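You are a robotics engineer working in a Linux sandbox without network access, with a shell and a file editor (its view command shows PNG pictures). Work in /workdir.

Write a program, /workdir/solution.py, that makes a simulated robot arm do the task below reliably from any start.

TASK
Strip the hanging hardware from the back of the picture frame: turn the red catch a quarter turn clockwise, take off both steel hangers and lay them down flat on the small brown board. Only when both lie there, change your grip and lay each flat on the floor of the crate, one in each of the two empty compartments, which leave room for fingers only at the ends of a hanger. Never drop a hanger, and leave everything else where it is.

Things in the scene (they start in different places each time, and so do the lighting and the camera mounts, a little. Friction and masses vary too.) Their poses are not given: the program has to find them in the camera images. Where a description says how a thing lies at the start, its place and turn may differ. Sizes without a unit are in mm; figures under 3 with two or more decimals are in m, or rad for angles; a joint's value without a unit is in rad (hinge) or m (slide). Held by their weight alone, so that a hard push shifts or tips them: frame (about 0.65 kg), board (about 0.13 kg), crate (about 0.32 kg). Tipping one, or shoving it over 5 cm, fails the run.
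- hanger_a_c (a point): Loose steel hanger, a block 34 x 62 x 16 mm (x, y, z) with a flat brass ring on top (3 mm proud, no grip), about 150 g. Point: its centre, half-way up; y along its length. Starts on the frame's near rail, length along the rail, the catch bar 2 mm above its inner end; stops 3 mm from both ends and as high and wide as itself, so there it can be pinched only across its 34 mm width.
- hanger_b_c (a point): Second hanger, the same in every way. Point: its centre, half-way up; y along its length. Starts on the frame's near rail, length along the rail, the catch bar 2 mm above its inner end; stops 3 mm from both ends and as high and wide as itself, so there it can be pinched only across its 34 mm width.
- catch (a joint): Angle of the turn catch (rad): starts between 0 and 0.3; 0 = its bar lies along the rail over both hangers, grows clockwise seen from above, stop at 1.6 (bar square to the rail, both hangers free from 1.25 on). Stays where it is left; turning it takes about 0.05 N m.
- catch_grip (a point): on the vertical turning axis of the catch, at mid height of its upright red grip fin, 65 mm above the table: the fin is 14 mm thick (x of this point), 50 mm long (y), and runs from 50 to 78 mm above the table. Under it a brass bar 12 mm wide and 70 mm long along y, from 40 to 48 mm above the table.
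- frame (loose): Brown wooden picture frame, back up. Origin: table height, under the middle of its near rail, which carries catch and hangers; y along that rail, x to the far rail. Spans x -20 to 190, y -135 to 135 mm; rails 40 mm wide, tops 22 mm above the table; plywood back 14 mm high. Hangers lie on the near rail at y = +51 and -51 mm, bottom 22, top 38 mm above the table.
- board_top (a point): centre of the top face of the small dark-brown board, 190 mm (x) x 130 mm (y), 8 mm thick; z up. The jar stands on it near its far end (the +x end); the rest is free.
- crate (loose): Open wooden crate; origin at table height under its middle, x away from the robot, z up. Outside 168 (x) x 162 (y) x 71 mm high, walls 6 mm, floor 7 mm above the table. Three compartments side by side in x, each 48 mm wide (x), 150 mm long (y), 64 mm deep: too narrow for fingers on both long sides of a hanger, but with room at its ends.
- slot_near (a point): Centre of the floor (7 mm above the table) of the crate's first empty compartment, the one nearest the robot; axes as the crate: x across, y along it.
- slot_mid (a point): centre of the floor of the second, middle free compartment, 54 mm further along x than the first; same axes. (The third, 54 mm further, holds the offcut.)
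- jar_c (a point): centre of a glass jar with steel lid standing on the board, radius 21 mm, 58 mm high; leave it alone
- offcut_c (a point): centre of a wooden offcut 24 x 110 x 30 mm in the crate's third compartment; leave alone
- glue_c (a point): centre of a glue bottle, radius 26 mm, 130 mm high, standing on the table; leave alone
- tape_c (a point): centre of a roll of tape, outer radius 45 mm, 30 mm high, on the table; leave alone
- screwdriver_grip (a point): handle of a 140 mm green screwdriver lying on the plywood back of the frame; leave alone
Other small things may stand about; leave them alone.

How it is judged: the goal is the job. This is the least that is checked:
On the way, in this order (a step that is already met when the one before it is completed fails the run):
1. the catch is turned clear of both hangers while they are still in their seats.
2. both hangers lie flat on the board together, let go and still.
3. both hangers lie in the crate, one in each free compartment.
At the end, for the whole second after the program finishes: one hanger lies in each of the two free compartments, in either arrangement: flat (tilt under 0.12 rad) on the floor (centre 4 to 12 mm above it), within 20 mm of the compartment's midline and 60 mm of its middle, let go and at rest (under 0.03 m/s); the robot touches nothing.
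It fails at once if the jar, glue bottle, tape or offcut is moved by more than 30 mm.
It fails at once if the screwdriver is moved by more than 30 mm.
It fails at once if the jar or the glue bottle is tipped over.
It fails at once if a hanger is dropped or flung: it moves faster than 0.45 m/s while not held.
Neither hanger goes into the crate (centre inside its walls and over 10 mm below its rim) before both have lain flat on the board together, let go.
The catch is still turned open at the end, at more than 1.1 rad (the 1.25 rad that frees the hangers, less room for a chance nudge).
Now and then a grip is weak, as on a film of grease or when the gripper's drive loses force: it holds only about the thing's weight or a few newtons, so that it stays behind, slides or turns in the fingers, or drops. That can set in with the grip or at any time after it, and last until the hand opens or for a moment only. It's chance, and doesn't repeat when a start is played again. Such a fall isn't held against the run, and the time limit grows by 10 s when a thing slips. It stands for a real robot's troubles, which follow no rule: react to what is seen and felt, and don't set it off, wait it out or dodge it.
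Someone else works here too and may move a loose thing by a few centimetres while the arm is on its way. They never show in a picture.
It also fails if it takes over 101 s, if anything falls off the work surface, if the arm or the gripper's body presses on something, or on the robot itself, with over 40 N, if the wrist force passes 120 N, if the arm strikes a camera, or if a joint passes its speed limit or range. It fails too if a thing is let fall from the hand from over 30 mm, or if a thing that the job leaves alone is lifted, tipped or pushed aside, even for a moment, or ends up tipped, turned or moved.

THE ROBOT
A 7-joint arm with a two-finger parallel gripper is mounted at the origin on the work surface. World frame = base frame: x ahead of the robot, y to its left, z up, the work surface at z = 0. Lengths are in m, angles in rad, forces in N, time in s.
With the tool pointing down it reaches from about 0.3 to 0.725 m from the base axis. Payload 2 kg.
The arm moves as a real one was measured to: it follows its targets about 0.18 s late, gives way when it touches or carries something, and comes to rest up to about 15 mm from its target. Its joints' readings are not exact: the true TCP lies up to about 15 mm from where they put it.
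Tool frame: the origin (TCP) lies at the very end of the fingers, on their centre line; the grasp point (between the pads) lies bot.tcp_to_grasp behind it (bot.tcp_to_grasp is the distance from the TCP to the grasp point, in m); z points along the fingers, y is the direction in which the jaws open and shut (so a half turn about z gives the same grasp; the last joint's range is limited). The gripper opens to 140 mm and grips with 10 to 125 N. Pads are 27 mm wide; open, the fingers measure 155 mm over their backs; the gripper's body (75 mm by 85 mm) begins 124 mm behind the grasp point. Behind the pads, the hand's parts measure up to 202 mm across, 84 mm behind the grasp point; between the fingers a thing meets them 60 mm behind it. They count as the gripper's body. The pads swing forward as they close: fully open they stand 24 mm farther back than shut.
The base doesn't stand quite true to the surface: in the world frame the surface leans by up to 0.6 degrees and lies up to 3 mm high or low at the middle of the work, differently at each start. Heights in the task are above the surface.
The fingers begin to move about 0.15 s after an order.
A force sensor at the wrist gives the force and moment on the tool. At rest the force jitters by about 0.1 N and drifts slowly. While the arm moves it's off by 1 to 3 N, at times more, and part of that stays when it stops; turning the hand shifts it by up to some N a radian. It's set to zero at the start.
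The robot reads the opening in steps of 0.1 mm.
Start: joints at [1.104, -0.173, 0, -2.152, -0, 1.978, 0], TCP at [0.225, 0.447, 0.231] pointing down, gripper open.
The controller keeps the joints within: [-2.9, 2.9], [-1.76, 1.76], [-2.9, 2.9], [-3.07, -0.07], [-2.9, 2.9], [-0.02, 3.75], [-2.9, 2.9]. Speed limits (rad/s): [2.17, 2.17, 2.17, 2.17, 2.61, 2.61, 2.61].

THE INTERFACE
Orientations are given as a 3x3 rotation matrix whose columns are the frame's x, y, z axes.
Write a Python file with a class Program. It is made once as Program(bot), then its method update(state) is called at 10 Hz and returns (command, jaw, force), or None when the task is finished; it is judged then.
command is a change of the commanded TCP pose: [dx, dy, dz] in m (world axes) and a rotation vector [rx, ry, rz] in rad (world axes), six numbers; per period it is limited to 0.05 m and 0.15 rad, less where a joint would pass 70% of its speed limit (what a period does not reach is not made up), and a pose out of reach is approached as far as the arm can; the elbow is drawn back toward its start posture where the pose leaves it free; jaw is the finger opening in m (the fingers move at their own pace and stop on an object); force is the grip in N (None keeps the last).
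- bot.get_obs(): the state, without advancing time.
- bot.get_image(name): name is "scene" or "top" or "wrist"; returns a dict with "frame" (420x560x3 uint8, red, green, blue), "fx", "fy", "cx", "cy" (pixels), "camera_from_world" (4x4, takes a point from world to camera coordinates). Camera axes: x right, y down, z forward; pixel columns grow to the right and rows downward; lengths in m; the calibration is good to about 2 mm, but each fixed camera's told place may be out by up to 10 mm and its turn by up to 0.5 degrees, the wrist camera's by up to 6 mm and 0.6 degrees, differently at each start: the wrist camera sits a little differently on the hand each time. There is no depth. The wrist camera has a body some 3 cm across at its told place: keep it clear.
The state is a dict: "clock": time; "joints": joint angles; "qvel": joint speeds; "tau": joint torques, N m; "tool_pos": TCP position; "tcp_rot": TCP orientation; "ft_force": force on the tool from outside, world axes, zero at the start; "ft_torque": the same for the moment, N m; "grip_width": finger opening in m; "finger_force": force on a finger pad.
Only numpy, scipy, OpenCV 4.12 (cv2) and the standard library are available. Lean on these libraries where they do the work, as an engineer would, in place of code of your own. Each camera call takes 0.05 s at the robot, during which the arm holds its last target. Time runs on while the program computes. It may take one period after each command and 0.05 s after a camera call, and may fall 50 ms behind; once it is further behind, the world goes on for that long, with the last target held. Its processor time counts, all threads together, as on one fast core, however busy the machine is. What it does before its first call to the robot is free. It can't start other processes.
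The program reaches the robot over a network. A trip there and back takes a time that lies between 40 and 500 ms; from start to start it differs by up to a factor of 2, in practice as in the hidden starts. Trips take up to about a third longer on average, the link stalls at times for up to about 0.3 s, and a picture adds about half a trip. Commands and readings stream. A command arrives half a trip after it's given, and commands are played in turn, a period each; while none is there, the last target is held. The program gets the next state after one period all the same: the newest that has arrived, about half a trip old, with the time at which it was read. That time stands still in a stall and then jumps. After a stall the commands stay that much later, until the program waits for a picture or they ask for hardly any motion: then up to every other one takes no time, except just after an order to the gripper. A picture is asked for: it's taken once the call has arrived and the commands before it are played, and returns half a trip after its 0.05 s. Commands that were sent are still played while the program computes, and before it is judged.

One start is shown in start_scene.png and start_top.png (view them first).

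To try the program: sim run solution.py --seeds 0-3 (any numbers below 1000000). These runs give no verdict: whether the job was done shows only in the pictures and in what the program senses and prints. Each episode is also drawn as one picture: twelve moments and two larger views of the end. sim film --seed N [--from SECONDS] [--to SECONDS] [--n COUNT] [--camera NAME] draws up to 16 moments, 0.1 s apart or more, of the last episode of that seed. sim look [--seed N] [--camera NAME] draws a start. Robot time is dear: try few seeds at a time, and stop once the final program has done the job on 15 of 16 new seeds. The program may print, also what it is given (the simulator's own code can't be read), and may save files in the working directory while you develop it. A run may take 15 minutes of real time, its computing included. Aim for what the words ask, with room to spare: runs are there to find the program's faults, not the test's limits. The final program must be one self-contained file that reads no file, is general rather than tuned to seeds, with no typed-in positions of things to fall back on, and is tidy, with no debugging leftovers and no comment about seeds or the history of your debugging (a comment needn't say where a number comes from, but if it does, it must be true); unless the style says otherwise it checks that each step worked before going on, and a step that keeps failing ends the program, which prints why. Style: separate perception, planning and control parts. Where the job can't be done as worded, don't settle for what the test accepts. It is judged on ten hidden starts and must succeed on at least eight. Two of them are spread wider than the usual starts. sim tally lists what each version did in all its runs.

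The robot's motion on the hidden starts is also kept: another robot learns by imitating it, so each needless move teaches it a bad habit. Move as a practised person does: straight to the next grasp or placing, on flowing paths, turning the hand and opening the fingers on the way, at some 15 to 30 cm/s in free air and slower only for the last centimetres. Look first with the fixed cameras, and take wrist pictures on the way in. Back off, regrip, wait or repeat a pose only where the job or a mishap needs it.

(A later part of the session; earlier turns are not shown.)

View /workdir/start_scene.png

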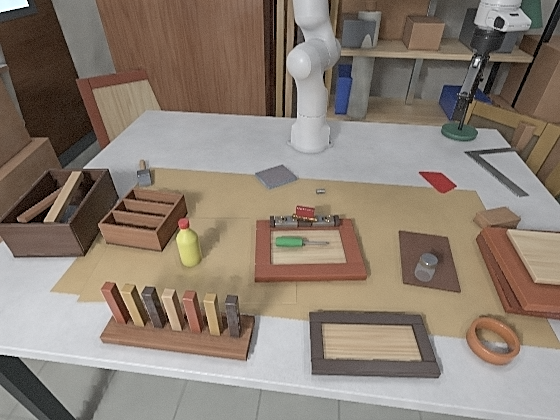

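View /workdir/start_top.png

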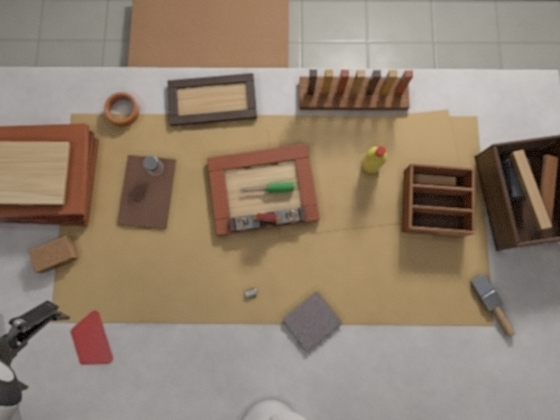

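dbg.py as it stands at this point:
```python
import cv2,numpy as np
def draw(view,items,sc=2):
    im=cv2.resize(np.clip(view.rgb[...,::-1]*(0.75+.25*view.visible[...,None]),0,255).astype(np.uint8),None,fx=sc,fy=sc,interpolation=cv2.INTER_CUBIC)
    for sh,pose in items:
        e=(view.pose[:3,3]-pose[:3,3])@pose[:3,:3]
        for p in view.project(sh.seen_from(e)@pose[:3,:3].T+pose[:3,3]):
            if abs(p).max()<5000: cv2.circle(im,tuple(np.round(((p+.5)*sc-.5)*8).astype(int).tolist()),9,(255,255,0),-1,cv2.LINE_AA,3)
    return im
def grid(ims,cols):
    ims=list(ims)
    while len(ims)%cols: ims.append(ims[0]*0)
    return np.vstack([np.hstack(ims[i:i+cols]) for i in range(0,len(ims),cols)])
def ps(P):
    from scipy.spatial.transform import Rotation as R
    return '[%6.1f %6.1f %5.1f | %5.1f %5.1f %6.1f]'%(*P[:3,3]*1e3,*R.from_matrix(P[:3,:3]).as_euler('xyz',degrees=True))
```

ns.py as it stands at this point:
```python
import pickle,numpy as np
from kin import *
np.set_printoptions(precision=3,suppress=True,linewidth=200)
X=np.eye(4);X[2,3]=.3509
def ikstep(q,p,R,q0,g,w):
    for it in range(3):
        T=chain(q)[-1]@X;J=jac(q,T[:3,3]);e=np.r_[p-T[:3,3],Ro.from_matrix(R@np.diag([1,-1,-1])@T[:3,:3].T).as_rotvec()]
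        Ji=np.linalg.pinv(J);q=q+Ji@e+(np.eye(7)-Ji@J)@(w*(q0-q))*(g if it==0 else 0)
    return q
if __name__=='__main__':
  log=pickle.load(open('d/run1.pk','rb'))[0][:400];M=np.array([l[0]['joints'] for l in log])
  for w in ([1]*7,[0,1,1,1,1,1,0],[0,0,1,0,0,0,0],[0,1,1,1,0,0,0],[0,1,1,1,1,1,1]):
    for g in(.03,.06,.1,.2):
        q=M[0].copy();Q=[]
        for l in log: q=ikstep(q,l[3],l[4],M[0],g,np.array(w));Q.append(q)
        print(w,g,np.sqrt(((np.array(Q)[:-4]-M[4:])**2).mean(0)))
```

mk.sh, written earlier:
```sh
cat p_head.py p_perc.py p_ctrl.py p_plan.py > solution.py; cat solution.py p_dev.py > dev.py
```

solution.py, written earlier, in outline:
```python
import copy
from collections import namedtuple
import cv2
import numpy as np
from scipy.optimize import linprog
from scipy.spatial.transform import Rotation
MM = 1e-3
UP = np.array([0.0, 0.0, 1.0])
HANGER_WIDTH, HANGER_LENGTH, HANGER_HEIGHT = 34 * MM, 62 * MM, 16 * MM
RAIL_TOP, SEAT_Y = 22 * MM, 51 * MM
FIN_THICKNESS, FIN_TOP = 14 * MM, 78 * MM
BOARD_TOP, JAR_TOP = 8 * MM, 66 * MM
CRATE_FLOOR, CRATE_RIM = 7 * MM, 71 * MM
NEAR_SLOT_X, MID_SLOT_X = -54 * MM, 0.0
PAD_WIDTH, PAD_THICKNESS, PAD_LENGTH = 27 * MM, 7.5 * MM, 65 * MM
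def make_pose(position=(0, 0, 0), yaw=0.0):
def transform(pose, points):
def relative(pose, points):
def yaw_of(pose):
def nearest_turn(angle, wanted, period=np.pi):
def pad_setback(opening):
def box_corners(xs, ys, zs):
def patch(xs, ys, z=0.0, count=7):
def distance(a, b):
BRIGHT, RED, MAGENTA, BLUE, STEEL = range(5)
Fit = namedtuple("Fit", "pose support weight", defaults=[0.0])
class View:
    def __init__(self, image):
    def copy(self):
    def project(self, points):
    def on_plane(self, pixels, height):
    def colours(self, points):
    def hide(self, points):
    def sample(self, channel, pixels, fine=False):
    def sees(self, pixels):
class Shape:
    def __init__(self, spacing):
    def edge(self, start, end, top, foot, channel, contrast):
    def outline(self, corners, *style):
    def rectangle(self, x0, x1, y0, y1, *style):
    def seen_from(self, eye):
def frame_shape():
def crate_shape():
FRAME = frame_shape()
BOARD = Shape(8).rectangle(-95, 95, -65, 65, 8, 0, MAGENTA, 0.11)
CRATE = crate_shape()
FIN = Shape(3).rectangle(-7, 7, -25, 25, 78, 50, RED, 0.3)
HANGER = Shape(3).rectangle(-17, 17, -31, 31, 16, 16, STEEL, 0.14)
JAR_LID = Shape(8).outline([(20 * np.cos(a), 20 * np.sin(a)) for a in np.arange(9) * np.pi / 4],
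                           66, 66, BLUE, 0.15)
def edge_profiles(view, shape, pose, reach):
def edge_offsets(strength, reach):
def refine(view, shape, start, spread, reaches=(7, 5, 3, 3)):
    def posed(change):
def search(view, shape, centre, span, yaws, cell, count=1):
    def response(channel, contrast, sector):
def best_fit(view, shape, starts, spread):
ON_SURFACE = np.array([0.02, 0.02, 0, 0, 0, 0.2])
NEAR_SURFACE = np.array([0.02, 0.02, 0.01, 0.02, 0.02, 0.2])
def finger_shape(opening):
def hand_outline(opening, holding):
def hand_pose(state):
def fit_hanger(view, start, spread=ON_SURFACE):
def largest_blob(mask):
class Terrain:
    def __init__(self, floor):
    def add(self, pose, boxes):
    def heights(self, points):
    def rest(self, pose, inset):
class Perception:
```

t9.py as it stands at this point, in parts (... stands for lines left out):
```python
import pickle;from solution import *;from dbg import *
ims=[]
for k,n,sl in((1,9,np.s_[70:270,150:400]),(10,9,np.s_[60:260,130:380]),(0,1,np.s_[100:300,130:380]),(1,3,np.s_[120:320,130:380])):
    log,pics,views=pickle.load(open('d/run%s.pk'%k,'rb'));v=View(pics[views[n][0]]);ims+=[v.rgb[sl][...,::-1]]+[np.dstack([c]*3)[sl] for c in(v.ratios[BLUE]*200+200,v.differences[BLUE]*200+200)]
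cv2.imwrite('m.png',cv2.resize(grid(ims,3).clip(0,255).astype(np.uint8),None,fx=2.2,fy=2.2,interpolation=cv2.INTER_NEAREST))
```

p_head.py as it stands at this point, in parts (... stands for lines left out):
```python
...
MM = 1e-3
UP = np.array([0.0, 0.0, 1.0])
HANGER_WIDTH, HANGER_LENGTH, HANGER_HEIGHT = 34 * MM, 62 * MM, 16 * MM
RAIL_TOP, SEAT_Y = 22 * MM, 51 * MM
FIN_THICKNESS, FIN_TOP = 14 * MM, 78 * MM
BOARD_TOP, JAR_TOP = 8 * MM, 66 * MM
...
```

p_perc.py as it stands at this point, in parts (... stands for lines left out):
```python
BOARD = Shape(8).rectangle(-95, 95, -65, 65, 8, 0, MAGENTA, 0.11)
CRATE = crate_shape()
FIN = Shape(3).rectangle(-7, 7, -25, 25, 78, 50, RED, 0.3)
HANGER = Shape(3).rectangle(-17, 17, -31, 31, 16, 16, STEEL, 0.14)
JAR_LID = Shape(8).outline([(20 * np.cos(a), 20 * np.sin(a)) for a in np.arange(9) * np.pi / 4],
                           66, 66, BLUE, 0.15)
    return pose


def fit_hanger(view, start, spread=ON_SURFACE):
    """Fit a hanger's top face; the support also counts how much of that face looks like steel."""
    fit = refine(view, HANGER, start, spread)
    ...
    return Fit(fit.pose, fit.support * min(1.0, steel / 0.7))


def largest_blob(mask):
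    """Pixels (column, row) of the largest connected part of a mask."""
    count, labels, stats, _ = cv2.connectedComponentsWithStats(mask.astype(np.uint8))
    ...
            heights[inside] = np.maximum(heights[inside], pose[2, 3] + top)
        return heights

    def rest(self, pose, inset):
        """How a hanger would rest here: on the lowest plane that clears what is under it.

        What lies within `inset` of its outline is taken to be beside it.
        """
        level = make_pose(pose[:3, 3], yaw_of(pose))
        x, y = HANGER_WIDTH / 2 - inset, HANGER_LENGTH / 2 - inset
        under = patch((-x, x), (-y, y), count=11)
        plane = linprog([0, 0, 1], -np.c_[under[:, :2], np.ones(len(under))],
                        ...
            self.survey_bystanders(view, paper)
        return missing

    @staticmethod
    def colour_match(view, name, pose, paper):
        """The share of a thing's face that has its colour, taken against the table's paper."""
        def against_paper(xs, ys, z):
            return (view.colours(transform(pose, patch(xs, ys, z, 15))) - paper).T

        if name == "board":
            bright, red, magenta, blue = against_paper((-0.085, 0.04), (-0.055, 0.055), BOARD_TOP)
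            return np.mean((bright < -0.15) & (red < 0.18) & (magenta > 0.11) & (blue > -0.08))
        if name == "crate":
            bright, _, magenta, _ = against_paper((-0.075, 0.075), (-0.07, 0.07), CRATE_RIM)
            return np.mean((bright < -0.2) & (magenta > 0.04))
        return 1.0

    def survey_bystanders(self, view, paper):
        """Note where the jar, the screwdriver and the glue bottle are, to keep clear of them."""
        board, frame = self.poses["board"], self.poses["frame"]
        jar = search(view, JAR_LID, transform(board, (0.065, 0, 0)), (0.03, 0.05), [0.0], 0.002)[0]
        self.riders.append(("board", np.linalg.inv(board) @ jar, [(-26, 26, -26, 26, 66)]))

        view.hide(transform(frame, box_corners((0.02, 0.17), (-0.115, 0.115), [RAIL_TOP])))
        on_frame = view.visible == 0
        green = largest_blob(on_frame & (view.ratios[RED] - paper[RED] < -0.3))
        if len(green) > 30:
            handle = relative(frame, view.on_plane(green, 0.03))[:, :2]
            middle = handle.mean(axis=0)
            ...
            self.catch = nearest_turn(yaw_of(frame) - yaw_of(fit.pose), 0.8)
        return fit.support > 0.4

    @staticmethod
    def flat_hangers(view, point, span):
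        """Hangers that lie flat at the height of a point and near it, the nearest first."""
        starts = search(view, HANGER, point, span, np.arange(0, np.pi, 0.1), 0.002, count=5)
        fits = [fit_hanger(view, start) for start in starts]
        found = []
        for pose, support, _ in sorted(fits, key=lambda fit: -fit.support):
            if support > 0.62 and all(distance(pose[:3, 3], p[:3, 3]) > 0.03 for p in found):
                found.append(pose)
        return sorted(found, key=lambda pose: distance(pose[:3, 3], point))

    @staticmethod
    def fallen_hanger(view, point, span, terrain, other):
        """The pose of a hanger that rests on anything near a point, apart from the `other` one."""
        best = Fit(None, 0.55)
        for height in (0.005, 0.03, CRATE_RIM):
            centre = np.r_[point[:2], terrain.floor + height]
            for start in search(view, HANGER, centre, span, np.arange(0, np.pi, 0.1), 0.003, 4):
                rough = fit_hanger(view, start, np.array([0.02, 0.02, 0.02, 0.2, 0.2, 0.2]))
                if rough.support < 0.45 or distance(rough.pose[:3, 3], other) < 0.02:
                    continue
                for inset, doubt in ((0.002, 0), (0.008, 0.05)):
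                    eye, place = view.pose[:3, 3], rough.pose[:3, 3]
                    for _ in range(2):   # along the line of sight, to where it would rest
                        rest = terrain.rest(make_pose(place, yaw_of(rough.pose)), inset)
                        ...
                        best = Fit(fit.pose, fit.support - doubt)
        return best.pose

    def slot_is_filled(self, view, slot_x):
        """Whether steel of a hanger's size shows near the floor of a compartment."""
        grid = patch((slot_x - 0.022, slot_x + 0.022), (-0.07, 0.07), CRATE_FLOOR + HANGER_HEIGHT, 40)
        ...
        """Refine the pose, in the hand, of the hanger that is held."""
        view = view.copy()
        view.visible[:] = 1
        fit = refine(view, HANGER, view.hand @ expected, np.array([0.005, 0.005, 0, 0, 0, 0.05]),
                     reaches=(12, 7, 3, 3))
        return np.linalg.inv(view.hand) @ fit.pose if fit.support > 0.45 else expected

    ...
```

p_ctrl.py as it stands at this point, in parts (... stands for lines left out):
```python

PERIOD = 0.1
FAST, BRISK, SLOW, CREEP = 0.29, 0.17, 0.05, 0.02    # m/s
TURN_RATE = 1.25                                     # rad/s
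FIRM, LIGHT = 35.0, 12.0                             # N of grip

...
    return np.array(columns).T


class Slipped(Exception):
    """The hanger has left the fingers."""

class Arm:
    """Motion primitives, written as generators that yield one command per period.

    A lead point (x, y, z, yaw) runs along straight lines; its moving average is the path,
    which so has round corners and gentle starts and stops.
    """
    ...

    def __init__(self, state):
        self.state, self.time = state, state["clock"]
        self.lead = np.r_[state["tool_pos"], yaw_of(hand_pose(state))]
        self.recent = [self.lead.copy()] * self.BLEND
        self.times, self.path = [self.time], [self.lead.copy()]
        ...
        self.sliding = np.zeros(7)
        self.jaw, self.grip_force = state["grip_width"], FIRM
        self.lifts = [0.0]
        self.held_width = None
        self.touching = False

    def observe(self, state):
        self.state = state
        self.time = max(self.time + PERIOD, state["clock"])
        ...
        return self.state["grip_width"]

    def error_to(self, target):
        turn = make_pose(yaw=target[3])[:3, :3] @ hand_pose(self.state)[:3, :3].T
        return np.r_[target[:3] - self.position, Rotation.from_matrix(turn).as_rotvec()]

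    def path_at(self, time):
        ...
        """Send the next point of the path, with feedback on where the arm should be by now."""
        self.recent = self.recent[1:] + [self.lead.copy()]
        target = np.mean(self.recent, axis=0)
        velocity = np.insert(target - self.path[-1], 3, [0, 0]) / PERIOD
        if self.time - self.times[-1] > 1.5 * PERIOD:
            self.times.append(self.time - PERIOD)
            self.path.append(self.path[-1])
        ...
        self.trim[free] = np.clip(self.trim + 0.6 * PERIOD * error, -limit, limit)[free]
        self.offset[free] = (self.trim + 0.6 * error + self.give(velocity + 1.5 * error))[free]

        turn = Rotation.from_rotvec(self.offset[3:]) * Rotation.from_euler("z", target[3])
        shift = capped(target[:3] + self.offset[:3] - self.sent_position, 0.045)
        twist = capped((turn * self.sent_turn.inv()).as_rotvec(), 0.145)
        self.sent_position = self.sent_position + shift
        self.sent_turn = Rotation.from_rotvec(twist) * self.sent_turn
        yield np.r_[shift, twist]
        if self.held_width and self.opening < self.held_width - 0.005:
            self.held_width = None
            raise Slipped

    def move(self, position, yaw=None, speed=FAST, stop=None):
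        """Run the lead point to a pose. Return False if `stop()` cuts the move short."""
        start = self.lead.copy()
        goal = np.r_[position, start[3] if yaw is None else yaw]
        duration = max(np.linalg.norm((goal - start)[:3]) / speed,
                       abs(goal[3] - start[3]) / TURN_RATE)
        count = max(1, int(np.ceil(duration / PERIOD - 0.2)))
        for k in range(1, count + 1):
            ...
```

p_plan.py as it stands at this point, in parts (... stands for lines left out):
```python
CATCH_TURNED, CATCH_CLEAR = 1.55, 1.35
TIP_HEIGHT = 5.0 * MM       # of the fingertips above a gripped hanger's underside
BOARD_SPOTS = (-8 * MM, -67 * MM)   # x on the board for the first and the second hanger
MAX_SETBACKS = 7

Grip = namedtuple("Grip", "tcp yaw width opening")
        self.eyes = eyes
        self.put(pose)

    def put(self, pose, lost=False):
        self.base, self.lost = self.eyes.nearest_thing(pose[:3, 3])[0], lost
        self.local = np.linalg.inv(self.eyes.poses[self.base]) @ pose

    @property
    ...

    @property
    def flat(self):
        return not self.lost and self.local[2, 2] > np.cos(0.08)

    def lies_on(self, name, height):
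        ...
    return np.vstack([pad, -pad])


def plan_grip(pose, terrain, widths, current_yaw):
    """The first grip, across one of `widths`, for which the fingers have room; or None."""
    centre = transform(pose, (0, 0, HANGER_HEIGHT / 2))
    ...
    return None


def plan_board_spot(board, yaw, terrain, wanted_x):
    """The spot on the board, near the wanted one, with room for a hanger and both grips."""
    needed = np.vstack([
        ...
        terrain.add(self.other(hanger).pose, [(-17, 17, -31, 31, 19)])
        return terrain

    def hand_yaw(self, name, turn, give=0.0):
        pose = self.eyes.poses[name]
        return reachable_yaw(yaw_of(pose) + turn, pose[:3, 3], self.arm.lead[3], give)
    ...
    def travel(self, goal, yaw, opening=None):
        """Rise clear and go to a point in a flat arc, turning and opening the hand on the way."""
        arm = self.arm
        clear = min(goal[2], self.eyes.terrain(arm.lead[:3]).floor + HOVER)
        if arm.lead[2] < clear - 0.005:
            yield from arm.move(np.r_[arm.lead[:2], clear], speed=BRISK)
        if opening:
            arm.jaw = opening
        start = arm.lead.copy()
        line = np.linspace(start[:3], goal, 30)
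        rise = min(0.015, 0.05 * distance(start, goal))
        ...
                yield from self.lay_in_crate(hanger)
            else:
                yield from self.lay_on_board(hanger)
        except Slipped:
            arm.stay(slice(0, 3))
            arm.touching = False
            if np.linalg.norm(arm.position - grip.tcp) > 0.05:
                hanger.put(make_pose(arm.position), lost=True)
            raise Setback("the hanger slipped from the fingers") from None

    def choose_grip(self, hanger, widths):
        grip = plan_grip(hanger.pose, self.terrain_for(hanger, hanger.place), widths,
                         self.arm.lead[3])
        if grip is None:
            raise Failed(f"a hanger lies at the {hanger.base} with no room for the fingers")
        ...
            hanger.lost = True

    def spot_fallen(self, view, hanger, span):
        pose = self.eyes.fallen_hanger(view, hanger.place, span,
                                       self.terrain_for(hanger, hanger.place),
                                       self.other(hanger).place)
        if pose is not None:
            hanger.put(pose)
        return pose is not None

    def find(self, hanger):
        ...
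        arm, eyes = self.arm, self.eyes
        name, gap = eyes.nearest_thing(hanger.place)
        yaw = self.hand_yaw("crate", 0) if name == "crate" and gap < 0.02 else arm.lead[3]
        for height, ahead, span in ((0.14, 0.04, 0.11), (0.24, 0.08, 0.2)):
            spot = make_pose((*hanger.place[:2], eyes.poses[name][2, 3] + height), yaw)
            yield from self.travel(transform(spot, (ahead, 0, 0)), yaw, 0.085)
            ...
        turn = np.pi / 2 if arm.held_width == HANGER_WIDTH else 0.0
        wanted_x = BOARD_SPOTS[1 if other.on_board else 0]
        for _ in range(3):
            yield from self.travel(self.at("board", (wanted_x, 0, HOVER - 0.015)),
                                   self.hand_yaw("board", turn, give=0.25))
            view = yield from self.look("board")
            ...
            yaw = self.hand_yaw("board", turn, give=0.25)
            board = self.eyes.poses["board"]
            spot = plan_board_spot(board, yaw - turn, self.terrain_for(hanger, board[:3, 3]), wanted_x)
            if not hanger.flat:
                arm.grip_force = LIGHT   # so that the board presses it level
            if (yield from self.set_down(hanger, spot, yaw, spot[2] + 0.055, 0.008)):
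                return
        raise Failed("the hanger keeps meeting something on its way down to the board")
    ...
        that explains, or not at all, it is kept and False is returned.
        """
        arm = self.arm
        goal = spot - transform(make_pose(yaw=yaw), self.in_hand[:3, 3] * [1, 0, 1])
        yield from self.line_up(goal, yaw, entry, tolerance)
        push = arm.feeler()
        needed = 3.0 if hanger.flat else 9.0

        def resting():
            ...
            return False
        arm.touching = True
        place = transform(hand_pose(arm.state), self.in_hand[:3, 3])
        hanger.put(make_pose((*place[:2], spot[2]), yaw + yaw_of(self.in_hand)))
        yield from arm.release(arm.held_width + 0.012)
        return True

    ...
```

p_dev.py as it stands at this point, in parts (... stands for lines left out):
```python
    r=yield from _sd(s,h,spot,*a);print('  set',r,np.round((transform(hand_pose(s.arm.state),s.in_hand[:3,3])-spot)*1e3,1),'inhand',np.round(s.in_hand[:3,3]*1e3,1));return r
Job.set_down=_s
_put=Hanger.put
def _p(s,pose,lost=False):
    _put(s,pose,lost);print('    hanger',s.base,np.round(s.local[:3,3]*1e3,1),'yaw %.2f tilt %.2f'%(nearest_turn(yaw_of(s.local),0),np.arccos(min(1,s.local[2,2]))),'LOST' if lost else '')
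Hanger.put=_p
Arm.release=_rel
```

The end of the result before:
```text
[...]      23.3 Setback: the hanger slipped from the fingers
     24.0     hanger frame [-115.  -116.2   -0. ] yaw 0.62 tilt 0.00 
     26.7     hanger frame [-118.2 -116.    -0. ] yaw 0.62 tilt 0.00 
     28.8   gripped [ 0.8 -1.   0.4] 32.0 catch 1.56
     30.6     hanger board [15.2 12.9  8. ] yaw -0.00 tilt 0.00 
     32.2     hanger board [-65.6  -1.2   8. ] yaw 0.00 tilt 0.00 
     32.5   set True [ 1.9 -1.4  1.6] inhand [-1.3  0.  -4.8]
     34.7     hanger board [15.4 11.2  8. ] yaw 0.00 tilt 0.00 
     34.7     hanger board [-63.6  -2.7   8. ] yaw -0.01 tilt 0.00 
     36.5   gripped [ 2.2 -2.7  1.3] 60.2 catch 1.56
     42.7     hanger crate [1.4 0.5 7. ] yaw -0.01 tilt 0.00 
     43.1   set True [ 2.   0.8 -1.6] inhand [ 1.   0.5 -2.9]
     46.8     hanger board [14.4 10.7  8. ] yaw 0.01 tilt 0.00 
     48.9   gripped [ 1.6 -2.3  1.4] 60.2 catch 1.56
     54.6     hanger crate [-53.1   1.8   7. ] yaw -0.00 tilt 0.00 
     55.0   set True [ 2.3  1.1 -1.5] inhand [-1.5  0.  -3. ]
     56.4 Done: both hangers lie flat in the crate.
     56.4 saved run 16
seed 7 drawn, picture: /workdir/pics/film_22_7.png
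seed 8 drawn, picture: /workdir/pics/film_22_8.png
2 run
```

```bash
cd /workdir; cat > p_inj.py <<'E'
import random
_U=Program.update
_J=Job.__init__;_JOB=[]
def _j(s,*a): _J(s,*a);_JOB.append(s)
Job.__init__=_j
def _u(s,st):
    r=_U(s,st)
    if not hasattr(s,'plan'):
        s.rnd=random.Random(int.from_bytes(os.urandom(4),'little'));s.plan=[('frame',s.rnd.uniform(.05,.2)),('frame',s.rnd.uniform(.1,.25)),('crate',s.rnd.uniform(.07,.2))];s.k=0
    if r is None: return r
    j=_JOB[0]
    if s.k: s.k-=1;return r[0],s.w,r[2]
    if s.arm.held_width and s.plan and j.both_rested and st['tool_pos'][2]>.09:
        n,d=s.plan[0]
        if abs(relative(j.eyes.poses[n],st['tool_pos'])[1])<d:
            s.plan.pop(0);s.k=2;s.w=s.arm.held_width+.002;print('INJECT',n,np.round(st['tool_pos']*1e3));return r[0],s.w,r[2]
    return r
Program.update=_u
E
sh mk.sh; sim run inj.py --seeds 9-12 | grep -v "^ *0.0 \|locate" | awk '/^seed/{p=0;print} /INJECT/{p=1} p||/peaks|Setb|Poor|Stop|No pro/'
```

```text
seed 9: ran (54.53 s, 0.25 s of it while the program computed)
  peaks (forces smoothed over 0.04 s; joint_speed as a share of its limit): {'wrist_N': 11.4, 'joint_speed': 0.52}
     30.3 INJECT frame [ 352. -240.  117.]
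     30.6 INJECT frame [ 378. -156.  124.]
     31.3     hanger frame [-85.  114.6 136.6] yaw -0.12 tilt 0.00 LOST
     31.3 Setback: the hanger slipped from the fingers
     32.0     hanger frame [-162.4    0.4    0. ] yaw 0.18 tilt 0.00 
     33.2     hanger frame [-166.     1.7    0. ] yaw 0.19 tilt 0.00 
     35.5   gripped [ 0.2 -2.9  0.7] 60.3 catch 1.56
     38.0 INJECT crate [480. 193. 128.]
     39.1     hanger crate [  4.7  -3.2 123.2] yaw -0.20 tilt 0.00 LOST
     39.1 Setback: the hanger slipped from the fingers
     39.8     hanger crate [-1.7 10.8  7. ] yaw 0.11 tilt 0.00 
     43.1     hanger board [-7.9  0.2  8. ] yaw 0.00 tilt 0.00 
     45.4   gripped [ 2.1 -0.3  1.7] 60.2 catch 1.56
     51.0     hanger crate [-53.5   1.1   7. ] yaw 0.02 tilt 0.00 
     51.4   set True [ 2.5  0.2 -2.5] inhand [ 1.  -0.2 -3.4]
     52.9 Done: both hangers lie flat in the crate.
     52.9 saved run 20
seed 10: ran (43.08 s, 0.51 s of it while the program computed)
  peaks (forces smoothed over 0.04 s; joint_speed as a share of its limit): {'wrist_N': 8.67, 'joint_speed': 0.5}
     29.8 INJECT frame [422. 177. 120.]
     30.1 INJECT frame [420.  90. 126.]
     30.8     hanger frame [ -55.9 -116.2  127.7] yaw 0.13 tilt 0.00 LOST
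     30.8 Setback: the hanger slipped from the fingers
     32.8     hanger frame [-53.   20.8   0. ] yaw 0.29 tilt 0.00 
     34.4     hanger frame [-53.4  24.5   0. ] yaw 0.32 tilt 0.00 
     36.6   gripped [-0.5  0.4 -0.1] 60.7 catch 1.57
     38.4 INJECT crate [ 424. -101.  129.]
     39.4     hanger crate [  6.5   3.2 119.5] yaw -0.20 tilt 0.00 LOST
     39.4 Setback: the hanger slipped from the fingers
     41.4 Stopped: a fallen hanger is not to be seen lying on a broad face.
     41.4 saved run 18
seed 11: ran (42.38 s, 0.78 s of it while the program computed)
  peaks (forces smoothed over 0.04 s; joint_speed as a share of its limit): {'wrist_N': 10.14, 'joint_speed': 0.47}
     29.1 INJECT frame [405. 113. 117.]
     29.4 INJECT frame [402.  28. 125.]
     30.0     hanger frame [ -31.2 -175.7  124.6] yaw 0.18 tilt 0.00 LOST
     30.0 Setback: the hanger slipped from the fingers
     30.7     hanger frame [-42.1 -67.1  -0. ] yaw 0.05 tilt 0.00 
     31.9     hanger frame [-40.1 -61.7   0. ] yaw 0.05 tilt 0.00 
     34.0   gripped [-0.4  1.5  0.5] 60.2 catch 1.56
     35.6 INJECT crate [ 404. -120.  122.]
     36.2     hanger crate [ -3.3  15.4 121.5] yaw 0.01 tilt 0.00 LOST
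     36.2 Setback: the hanger slipped from the fingers
     36.9     hanger crate [-43.1 137.3  -0. ] yaw -0.89 tilt 0.00 
     38.3 Setback: the hanger is not where it was
     40.7 Stopped: a fallen hanger is not to be seen lying on a broad face.
     40.7 saved run 19
seed 12: ran (32.46 s, 0.36 s of it while the program computed)
  peaks (forces smoothed over 0.04 s; joint_speed as a share of its limit): {'wrist_N': 6.95, 'joint_speed': 0.46}
     27.9 INJECT frame [553. 148. 120.]
     28.2 INJECT frame [553.  62. 127.]
     28.8     hanger frame [  47.2 -123.2  127.8] yaw 0.12 tilt 0.00 LOST
     28.8 Setback: the hanger slipped from the fingers
     30.8 Stopped: a fallen hanger is not to be seen lying on a broad face.
     30.8 saved run 17
seed 9 drawn, picture: /workdir/pics/film_26_9.png
seed 10 drawn, picture: /workdir/pics/film_26_10.png
seed 11 drawn, picture: /workdir/pics/film_26_11.png
seed 12 drawn, picture: /workdir/pics/film_26_12.png
```

```bash
cd /workdir; cat > last.py <<'E'
import sys,pickle,cv2;from dbg import *
ims=[]
for k in sys.argv[1].split(','):
    log,pics,views=pickle.load(open('d/run%s.pk'%k,'rb'))
    for p in pics[-int(sys.argv[2]):]:
        im=p['frame'][...,::-1].copy();cv2.putText(im,'%s %.1f'%(k,p['t']),(5,20),0,.7,(255,255,255),2);ims.append(im)
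cv2.imwrite('m.png',grid(ims,int(sys.argv[2])))
E
python3 last.py 18,19,17 3
```

View /workdir/m.png

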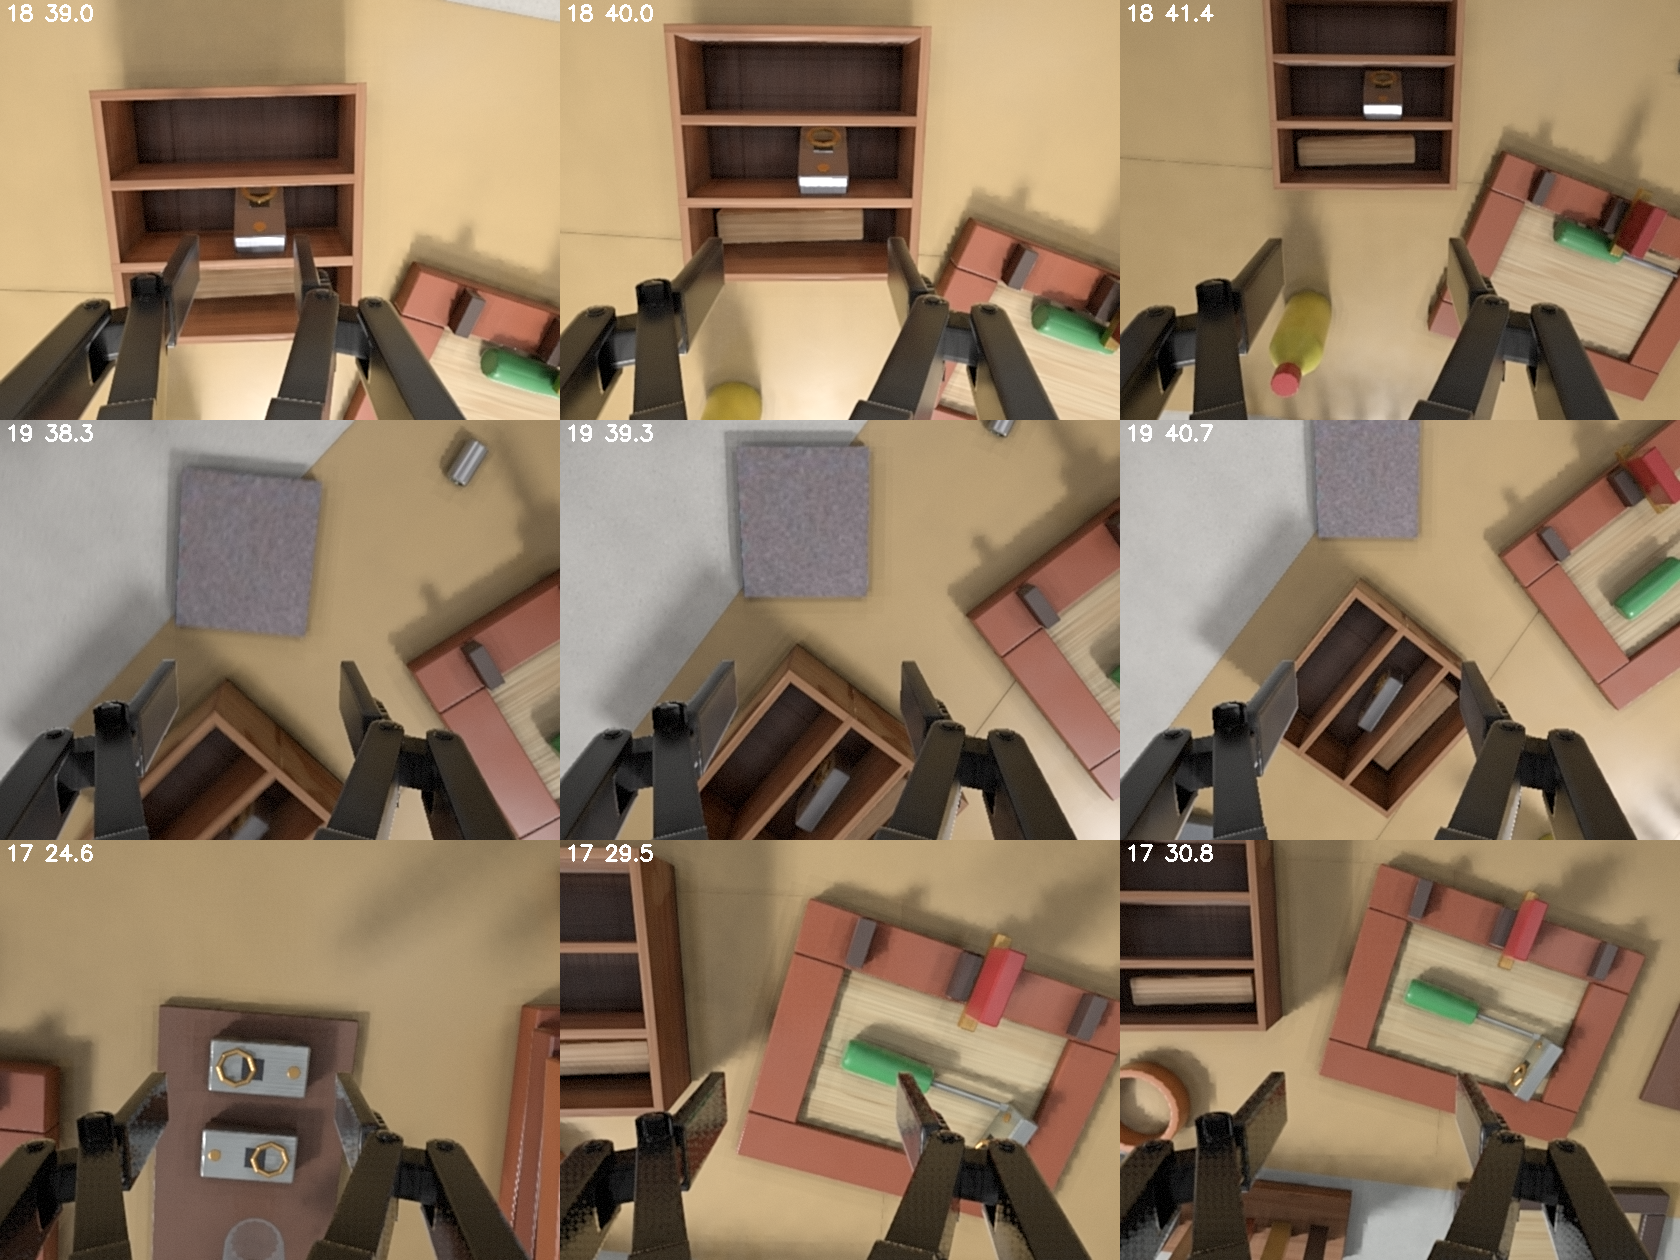

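```bash
cd /workdir; python3 - <<'E'
import numpy as np
from ns import *
np.set_printoptions(precision=2,suppress=True,linewidth=200)
q0=np.array([1.104,-.173,0,-2.152,0,1.978,0]);W=np.array([0,1,1,1,1,1,0])
for x,y,yaw in[(.38,.25,0),(.36,-.28,.3),(.36,-.28,-.3),(.42,.42,-.3),(.58,-.43,.2),(.6,.27,0),(.4,.3,.3)]:
    q=q0.copy();p0=np.array([.225,.447,.23])
    for u in np.linspace(0,1,40):q=ikstep(q,p0+u*(np.array([x,y,.11])-p0)+[.25*u*(1-u),0,0],Ro.from_euler('z',1.1+u*(yaw-1.1)).as_matrix(),q0,.065,W)
    m=0
    for u in np.r_[np.linspace(0,1,20),[1]*15]:
        q2=ikstep(q,np.array([x,y,.11-.09*u]),Ro.from_euler('ZY',[yaw,-.96*u]).as_matrix(),q0,.065,W);m=max(m,abs(q2-q).max()*10);q=q2
    print(x,y,yaw,q,'%.2f'%m,chain(q)[5][:3,3])
E
python3 - <<'E'
s=open('/workdir/p_head.py').read()
s=s.replace("RAIL_TOP, SEAT_Y","# A hanger's width and height as it lies\nFLAT, ON_EDGE = (HANGER_WIDTH, HANGER_HEIGHT), (HANGER_HEIGHT, HANGER_WIDTH)\nRAIL_TOP, SEAT_Y")
open('/workdir/p_head.py','w').write(s)

s=open('/workdir/p_perc.py').read()
s=s.replace("HANGER = Shape(3).rectangle(-17, 17, -31, 31, 16, 16, STEEL, 0.14)","HANGER_TOP = {FLAT: Shape(3).rectangle(-17, 17, -31, 31, 16, 16, STEEL, 0.14),\n              ON_EDGE: Shape(3).rectangle(-8, 8, -31, 31, 34, 34, STEEL, 0.14)}")
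a=s.index("def fit_hanger");b=s.index("def largest_blob")
s=s[:a]+'''def fit_hanger(view, start, stance=FLAT, spread=ON_SURFACE):
    """Fit a hanger's top face; the support also asks for steel inside it and none around it."""
    def steel_share(points):
        pixels = view.project(transform(fit.pose, points))[None]
        seen = view.sees(pixels)
        return np.mean(view.sample(STEEL, pixels)[seen] > -0.14) if seen.mean() > 0.6 else 0.0

    shape, (width, height) = HANGER_TOP[stance], stance
    fit = refine(view, shape, start, spread)
    inside = steel_share(patch((0.002 - width / 2, width / 2 - 0.002), (-0.029, 0.029), height, 12))
    around = steel_share(shape.points + 0.005 * shape.normals)
    return Fit(fit.pose, fit.support * min(1.0, inside / 0.7) * min(1.0, (1 - around) / 0.85))


'''+s[b:]
s=s.replace("def rest(self, pose, inset):","def rest(self, pose, width, inset):").replace("x, y = HANGER_WIDTH / 2 - inset, HANGER_LENGTH / 2 - inset","x, y = max(width / 2 - inset, MM), HANGER_LENGTH / 2 - inset")
s=s.replace("starts = search(view, HANGER, point, span,","starts = search(view, HANGER_TOP[FLAT], point, span,").replace("fit = refine(view, HANGER, view.hand @ expected, np.array([0.005, 0.005, 0, 0, 0, 0.05]),\n                     reaches","fit = refine(view, HANGER_TOP[FLAT], view.hand @ expected,\n                     np.array([0.005, 0.005, 0, 0, 0, 0.05]), reaches")
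a=s.index("    @staticmethod\n    def fallen_hanger");b=s.index("    def slot_is_filled")
s=s[:a]+'''    @staticmethod
    def fallen_hanger(view, point, span, terrain, other):
        """Pose and stance of a hanger resting on anything near a point, `other` apart; or None."""
        best, best_support = None, 0.6
        loose = np.array([0.02, 0.02, 0.02, 0.2, 0.2, 0.2])
        for stance, height in ((FLAT, 0.005), (FLAT, 0.03), (FLAT, CRATE_RIM), (ON_EDGE, 0.008)):
            centre = np.r_[point[:2], terrain.floor + height]
            for start in search(view, HANGER_TOP[stance], centre, span, np.arange(0, np.pi, 0.1),
                                0.003, count=5):
                rough = fit_hanger(view, start, stance, loose)
                if rough.support < 0.45 or distance(rough.pose[:3, 3], other) < 0.025:
                    continue
                for inset, doubt in ((0.002, 0), (0.008, 0.05)):
                    eye, place = view.pose[:3, 3], rough.pose[:3, 3]
                    for _ in range(2):   # along the line of sight, to where it would rest
                        rest = terrain.rest(make_pose(place, yaw_of(rough.pose)), stance[0], inset)
                        place = eye + (place - eye) * (rest[2, 3] - eye[2]) / (place[2] - eye[2])
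                    rest[:3, 3] = place
                    fit = fit_hanger(view, rest, stance)
                    if fit.support - doubt > best_support:
                        best, best_support = (fit.pose, stance), fit.support - doubt
        return best

'''+s[b:]
open('/workdir/p_perc.py','w').write(s)

s=open('/workdir/p_ctrl.py').read()
s=s.replace("TURN_RATE = 1.25                                     # rad/s","TURN_RATE, TILT_RATE = 1.25, 0.5                     # rad/s")
s=s.replace("A lead point (x, y, z, yaw)","A lead point (x, y, z, yaw, tilt)").replace('yaw_of(hand_pose(state))]','yaw_of(hand_pose(state)), 0.0]')
s=s.replace('''        turn = make_pose(yaw=target[3])[:3, :3] @ hand_pose(self.state)[:3, :3].T
        return np.r_[target[:3] - self.position, Rotation.from_matrix(turn).as_rotvec()]''','''        turn = hand_turn(*target[3:]) * Rotation.from_matrix(hand_pose(self.state)[:3, :3].T)
        return np.r_[target[:3] - self.position, turn.as_rotvec()]''')
s=s.replace('''class Slipped(Exception):''','''def hand_turn(yaw, tilt):
    """The hand's orientation: pointing down, then tilted about the line of the jaws."""
    return Rotation.from_euler("ZY", [yaw, tilt])


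class Slipped(Exception):''')
s=s.replace("        velocity = np.insert(target - self.path[-1], 3, [0, 0]) / PERIOD\n","        turning = hand_turn(*target[3:]) * hand_turn(*self.path[-1][3:]).inv()\n        velocity = np.r_[(target - self.path[-1])[:3], turning.as_rotvec()] / PERIOD\n")
s=s.replace('Rotation.from_euler("z", target[3])','hand_turn(*target[3:])')
s=s.replace("speed=FAST, stop=None):","speed=FAST, stop=None, tilt=None):").replace("goal = np.r_[position, start[3] if yaw is None else yaw]","goal = np.r_[position, start[3] if yaw is None else yaw, start[4] if tilt is None else tilt]").replace("abs(goal[3] - start[3]) / TURN_RATE)","*np.abs(goal - start)[3:] / (TURN_RATE, TILT_RATE))")
s=s.replace('''        if self.held_width and self.opening < self.held_width - 0.005:
            self.held_width = None
            raise Slipped
''','''        self.watch_grip()

    def watch_grip(self):
        if not self.held_width:
            return
        if self.opening < self.held_width - 0.005:
            self.held_width = None
            raise Slipped
        if self.state["finger_force"] > 0.3:
            speed = jacobian(self.state["joints"], self.position)[:3] @ self.state["qvel"]
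            self.landing = self.position + 0.2 * speed
''')
s=s.replace("        self.held_width = None\n        self.touching = False\n","        self.held_width = None\n        self.landing = self.position    # where the hanger would come down if it slipped now\n        self.touching = False\n",1)
open('/workdir/p_ctrl.py','w').write(s)

s=open('/workdir/p_plan.py').read()
s=s.replace("MAX_SETBACKS = 7","RIGHTING_TILT = -0.96       # lays a hanger held on edge so far over that it settles flat\nMAX_SETBACKS = 7")
s=s.replace('''    def put(self, pose, lost=False):
        self.base, self.lost = self.eyes.nearest_thing(pose[:3, 3])[0], lost
''','''    def put(self, pose, stance=FLAT, lost=False):
        self.base = self.eyes.nearest_thing(pose[:3, 3])[0]
        self.stance, self.lost = stance, lost
''').replace("return not self.lost and self.local[2, 2]","return not self.lost and self.stance == FLAT and self.local[2, 2]")
a=s.index("def plan_grip");b=s.index("def plan_board_spot")
s=s[:a]+'''def plan_grip(hanger, terrain, widths, current_yaw):
    """The first grip, across one of `widths`, for which the fingers have room; or None."""
    pose, height = hanger.pose, hanger.stance[1]
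    centre = transform(pose, (0, 0, height / 2))
    lowest = centre[2] - height / 2 + TIP_HEIGHT
    if hanger.stance == ON_EDGE:   # by its upper half, so that it can be tilted to the board
        widths, lowest = [HANGER_LENGTH], centre[2] + 0.002
    for width in widths:
        turn = np.pi / 2 if width == HANGER_WIDTH else 0.0
        yaw = reachable_yaw(yaw_of(pose) + turn, centre, current_yaw)
        side = (HANGER_WIDTH + HANGER_LENGTH - width) / 2 - 0.008
        for slack, shift in [(s, k * side) for k in (0, 0.5, -0.5, 1, -1) for s in (0.022, 0.012)]:
            hand = make_pose(centre, yaw) @ make_pose((shift, 0, 0))
            pads = transform(hand, finger_ground(width, width + slack, 0.002))
            knuckles = transform(hand, finger_ground(width, width + slack + 0.06, 0.006))
            tip = max(lowest, terrain.heights(pads).max() + 0.003,
                      terrain.heights(knuckles).max() - PAD_LENGTH)
            if tip < centre[2] + height / 2 - 0.005:
                return Grip(np.r_[hand[:2, 3], tip - pad_setback(width)], yaw, width, width + slack)
    return None


'''+s[b:]
s=s.replace('''plan_grip(hanger.pose, self.terrain_for(hanger, hanger.place), widths,
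                         self.arm.lead[3])''','''plan_grip(hanger, self.terrain_for(hanger, hanger.place), widths, self.arm.lead[3])''')
s=s.replace('''        if opening:
            arm.jaw = opening
''','''        if arm.lead[4]:
            yield from arm.move(arm.lead[:3], tilt=0.0)
        if opening:
            arm.jaw = opening
''')
s=s.replace("clear = min(goal[2], self.eyes.terrain(arm.lead[:3]).floor + HOVER)","clear = min(goal[2], self.eyes.terrain(arm.lead[:3]).floor + HOVER + self.overhang)")
s=s.replace('''    def hand_yaw(''','''    @property
    def overhang(self):
        """How much farther than usual the held hanger hangs below the fingers."""
        return max(0.0, -self.in_hand[2, 3] - TIP_HEIGHT) if self.arm.held_width else 0.0

    def hand_yaw(''')
s=s.replace('''        except Slipped:
            arm.stay(slice(0, 3))
            arm.touching = False
            if np.linalg.norm(arm.position - grip.tcp) > 0.05:
                hanger.put(make_pose(arm.position), lost=True)''','''        except Slipped:
            arm.touching = False
            if distance(arm.lead, arm.position) < 0.08:
                arm.stay(slice(0, 3))
            if np.linalg.norm(arm.landing - grip.tcp) > 0.06:
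                hanger.put(make_pose(arm.landing), lost=True)''')
s=s.replace('''        pose = self.eyes.fallen_hanger(view, hanger.place, span,
                                       self.terrain_for(hanger, hanger.place),
                                       self.other(hanger).place)
        if pose is not None:
            hanger.put(pose)
        return pose is not None''','''        found = self.eyes.fallen_hanger(view, hanger.place, span,
                                        self.terrain_for(hanger, hanger.place),
                                        self.other(hanger).place)
        if found:
            hanger.put(*found)
        return bool(found)''')
s=s.replace('''        for height, ahead, span in ((0.14, 0.04, 0.11), (0.24, 0.08, 0.2)):''','''        for height, ahead, span in ((0.14, 0.04, 0.12), (0.22, 0.11, 0.2), (0.22, -0.03, 0.2)):''')
s=s.replace("a fallen hanger is not to be seen lying on a broad face","a fallen hanger is not to be seen, or stands on end or leans steeply")
s=s.replace('''self.at("board", (wanted_x, 0, HOVER - 0.015)),''','''self.at("board", (wanted_x, 0, HOVER - 0.015 + self.overhang)),''')
s=s.replace('''            if not hanger.flat:
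                arm.grip_force = LIGHT   # so that the board presses it level
''','''            if hanger.stance == ON_EDGE:
                yield from arm.move(np.r_[spot[:2], arm.lead[2]], yaw, tilt=RIGHTING_TILT)
            elif not hanger.flat:
                arm.grip_force = LIGHT   # so that the board presses it level
''')
s=s.replace('''        goal = spot - transform(make_pose(yaw=yaw), self.in_hand[:3, 3] * [1, 0, 1])
''','''        (width, height), tilted = hanger.stance, hanger.stance == ON_EDGE
        corners = box_corners((-width / 2, width / 2), [0], (0, height))
        corners = hand_turn(yaw, arm.lead[4]).apply(corners + self.in_hand[:3, 3] * [1, 0, 1])
        goal = spot - np.r_[corners.mean(axis=0)[:2], corners[:, 2].min()]
''').replace("needed = 3.0 if hanger.flat else 9.0","needed = 3.0 if hanger.flat or tilted else 9.0")
s=s.replace("yaw + yaw_of(self.in_hand)))\n","yaw + yaw_of(self.in_hand)), lost=tilted)\n")
open('/workdir/p_plan.py','w').write(s)
s=open('/workdir/p_dev.py').read()
s=s.replace("def _p(s,pose,lost=False):\n    _put(s,pose,lost)","def _p(s,pose,stance=FLAT,lost=False):\n    _put(s,pose,stance,lost)").replace("'LOST' if lost else '')","'LOST' if lost else '','EDGE' if stance!=FLAT else '')")
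open('/workdir/p_dev.py','w').write(s)
E
sh mk.sh; cat > rp3.py <<'E'
import sys,pickle,time;from solution import *;from dbg import *
class B:
    def get_image(s,n): return s.im
ims=[]
for k in sys.argv[1].split(','):
  log,pics,views=pickle.load(open('d/run%s.pk'%k,'rb'));b=B();e=Perception(b)
  b.im=pics[0];e.survey();b.im=pics[1];e.calibrate(log[0][0]);V={v[0]:v for v in views}
  for i in range(2,len(pics)):
    st=min((l[0] for l in log),key=lambda s:abs(s['clock']-pics[i]['t']));b.im=pics[i];hold=st['finger_force']>10
    v=e.wrist_view(st['grip_width'],hold)
    if i in V:
        e.locate(v,V[i][1])
        if V[i][1]=='frame':e.read_catch(v)
    if hold or pics[i]['t']<float(sys.argv[2]):continue
    c=transform(v.hand,(-.04,0,0));t=time.process_time();f=e.fallen_hanger(v,c,.15,e.terrain(c),np.zeros(3));t=time.process_time()-t
    if f:
        h=Hanger(e,f[0]);h.put(*f);g=plan_grip(h,e.terrain(c),(HANGER_LENGTH,HANGER_WIDTH),0)
    print(k,pics[i]['t'],'%.2f'%t,f and (h.base,ps(h.local),f[1],'%.2f'%fit_hanger(v,*f).support,g and (g.width,g.opening)))
E
python3 rp3.py 17,18,19,20 28.5;python3 rp3.py 15,16 12 | cut -c1-140
```

```text
0.38 0.25 0 [ 0.61  0.05  0.4  -2.86 -1.97  2.27  2.87] 2.30 [0.14 0.23 0.29]
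0.36 -0.28 0.3 [-0.7   0.23 -0.5  -2.62  1.46  2.07 -2.77] 1.59 [ 0.12 -0.32  0.29]
0.36 -0.28 -0.3 [ 0.63 -1.19 -2.11 -3.1  -0.05  3.94 -1.59] 2.06 [ 0.11 -0.11  0.22]
0.42 0.42 -0.3 [ 1.43  0.49 -0.23 -2.17 -1.22  2.21  2.51] 0.93 [0.17 0.44 0.28]
0.58 -0.43 0.2 [-1.19  0.63  0.31 -1.95  1.41  2.45 -2.38] 1.01 [ 0.32 -0.42  0.27]
0.6 0.27 0 [ 0.77  0.37 -0.19 -2.32 -2.27  2.57  2.78] 5.10 [0.36 0.24 0.29]
0.4 0.3 0.3 [ 0.64  0.06  0.23 -2.83 -2.43  2.37  2.93] 3.63 [0.18 0.21 0.29]
17 29.5083 0.13 ('frame', '[  72.6  -51.3  38.0 |  -0.0   0.0  178.5]', (0.016, 0.034), '0.74', (0.062, 0.08399999999999999))
17 30.8 0.08 None
18 31.5 0.12 ('frame', '[ -51.9   20.8   0.0 |  -0.0  -0.0   17.0]', (0.034, 0.016), '1.00', (0.062, 0.08399999999999999))
18 32.8333 0.14 ('frame', '[ -53.0   20.8   0.0 |   0.0  -0.0   16.4]', (0.034, 0.016), '0.91', (0.062, 0.08399999999999999))
18 34.425 0.10 ('frame', '[ -53.4   24.5  -0.0 |   0.0  -0.0   18.2]', (0.034, 0.016), '0.80', (0.062, 0.08399999999999999))
18 38.9667 0.08 None
18 40.05 0.07 None
18 41.3583 0.07 None
19 30.7167 0.19 ('frame', '[ -42.2  -67.1  -0.0 |   0.0   0.0 -177.2]', (0.034, 0.016), '0.81', (0.062, 0.08399999999999999))
19 31.8917 0.13 ('frame', '[ -40.1  -61.7   0.0 |   0.0   0.0 -177.4]', (0.034, 0.016), '0.69', (0.062, 0.08399999999999999))
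19 36.8833 0.20 ('crate', '[  57.6    3.6  37.0 |   0.0   0.0    6.9]', (0.016, 0.034), '0.87', (0.062, 0.08399999999999999))
19 38.3417 0.08 None
19 39.3333 0.11 ('crate', '[  54.4   14.6  37.0 |   0.0   0.0    7.3]', (0.016, 0.034), '0.88', (0.062, 0.08399999999999999))
19 40.6833 0.16 ('crate', '[  56.8    6.4  37.0 |   0.0  -0.0    6.8]', (0.016, 0.034), '1.00', (0.062, 0.074))
20 31.975 0.12 ('frame', '[-162.4    0.4   0.0 |   0.0  -0.0   10.5]', (0.034, 0.016), '1.00', (0.062, 0.08399999999999999))
20 33.2417 0.11 ('frame', '[-166.0    1.7  -0.0 |   0.0  -0.0   10.7]', (0.034, 0.016), '0.98', (0.062, 0.08399999999999999))
20 39.8167 0.11 ('crate', '[  -1.7   10.8   7.0 |   0.0   0.0    6.5]', (0.034, 0.016), '0.84', (0.062, 0.08399999999999999))
20 43.15 0.14 ('board', '[  -7.9    0.2   8.0 |   0.0  -0.0    0.1]', (0.034, 0.016), '1.00', (0.062, 0.08399999999999999))
20 52.8917 0.14 ('crate', '[ -52.0   -2.0   7.0 |   0.0   0.0   -0.0]', (0.034, 0.016), '1.00', (0.062, 0.08399999999999999))
15 12.825 0.14 ('board', '[ -10.6 -101.6  -0.0 |   0.0  -0.0  115.3]', (0.034, 0.016), '0.97', (0.062, 0.08399999999999999))
15 14.6417 0.11 ('board', '[  -9.8 -105.1  -1.8 |  -0.0  -0.0  115.5]', (0.034, 0.016), '0.98', (0.062, 0.08399999999999999))
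15 22.9083 0.22 ('frame', '[   0.0  -51.5  22.0 |   0.0  -0.0 -179.7]', (0.034, 0.016), '1.00', (0.034, 0.056))
15 31.1583 0.14 ('board', '[ -64.7    1.1   8.0 |   0.0  -0.0    0.3]', (0.034, 0.016), '1.00', (0.062, 0.08399999999999999))
15 42.0333 0.13 ('board', '[  -3.2    0.2   8.0 |   0.0  -0.0    0.5]', (0.034, 0.016), '0.98', (0.062, 0.08399999999999999))
15 47.6083 0.15 ('crate', '[-188.4 -140.7  -0.0 |  -0.0  -0.0   10.1]', (0.034, 0.016), '0.60', (0.062, 0.08399999999999999))
15 48.7667 0.16 ('crate', '[ -54.9   22.5   7.0 |  -0.0  -0.0 -179.6]', (0.034, 0.016), '0.90', (0.062, 0.08399999999999999))
15 49.6333 0.16 ('crate', '[   0.5   -3.8   7.0 |  -0.0  -0.0 -179.3]', (0.034, 0.016), '0.73', (0.062, 0.08399999999999999))
16 12.45 0.22 ('frame', '[   2.1  -51.6  22.0 |   0.0   0.0    1.3]', (0.034, 0.016), '0.98', (0.034, 0.056))
16 16.3917 0.13 ('board', '[  10.1    9.5   8.0 |   0.0   0.0   -0.9]', (0.034, 0.016), '0.61', (0.062, 0.08399999999999999))
16 17.525 0.11 ('board', '[  15.0   11.1   8.0 |   0.0  -0.0    0.1]', (0.034, 0.016), '0.97', (0.062, 0.08399999999999999))
16 19.6833 0.17 ('frame', '[   0.7   51.5  22.0 |   0.0  -0.0    0.3]', (0.034, 0.016), '1.00', (0.034, 0.056))
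16 23.9917 0.13 ('frame', '[-115.0 -116.2  -0.0 |   0.0   0.0   35.4]', (0.034, 0.016), '1.00', (0.062, 0.08399999999999999))
16 26.725 0.14 ('frame', '[-118.2 -116.0   0.0 |   0.0   0.0   35.3]', (0.034, 0.016), '1.00', (0.062, 0.08399999999999999))
16 34.7333 0.19 ('board', '[  15.5   11.2   8.0 |   0.0  -0.0    0.0]', (0.034, 0.016), '0.80', (0.062, 0.08399999999999999))
16 46.825 0.15 ('board', '[  14.4   10.7   8.0 |   0.0  -0.0    0.5]', (0.034, 0.016), '1.00', (0.062, 0.08399999999999999))
16 56.375 0.17 ('crate', '[   2.6   -0.4   7.0 |  -0.0  -0.0  179.3]', (0.034, 0.016), '0.98', (0.062, 0.08399999999999999))
```

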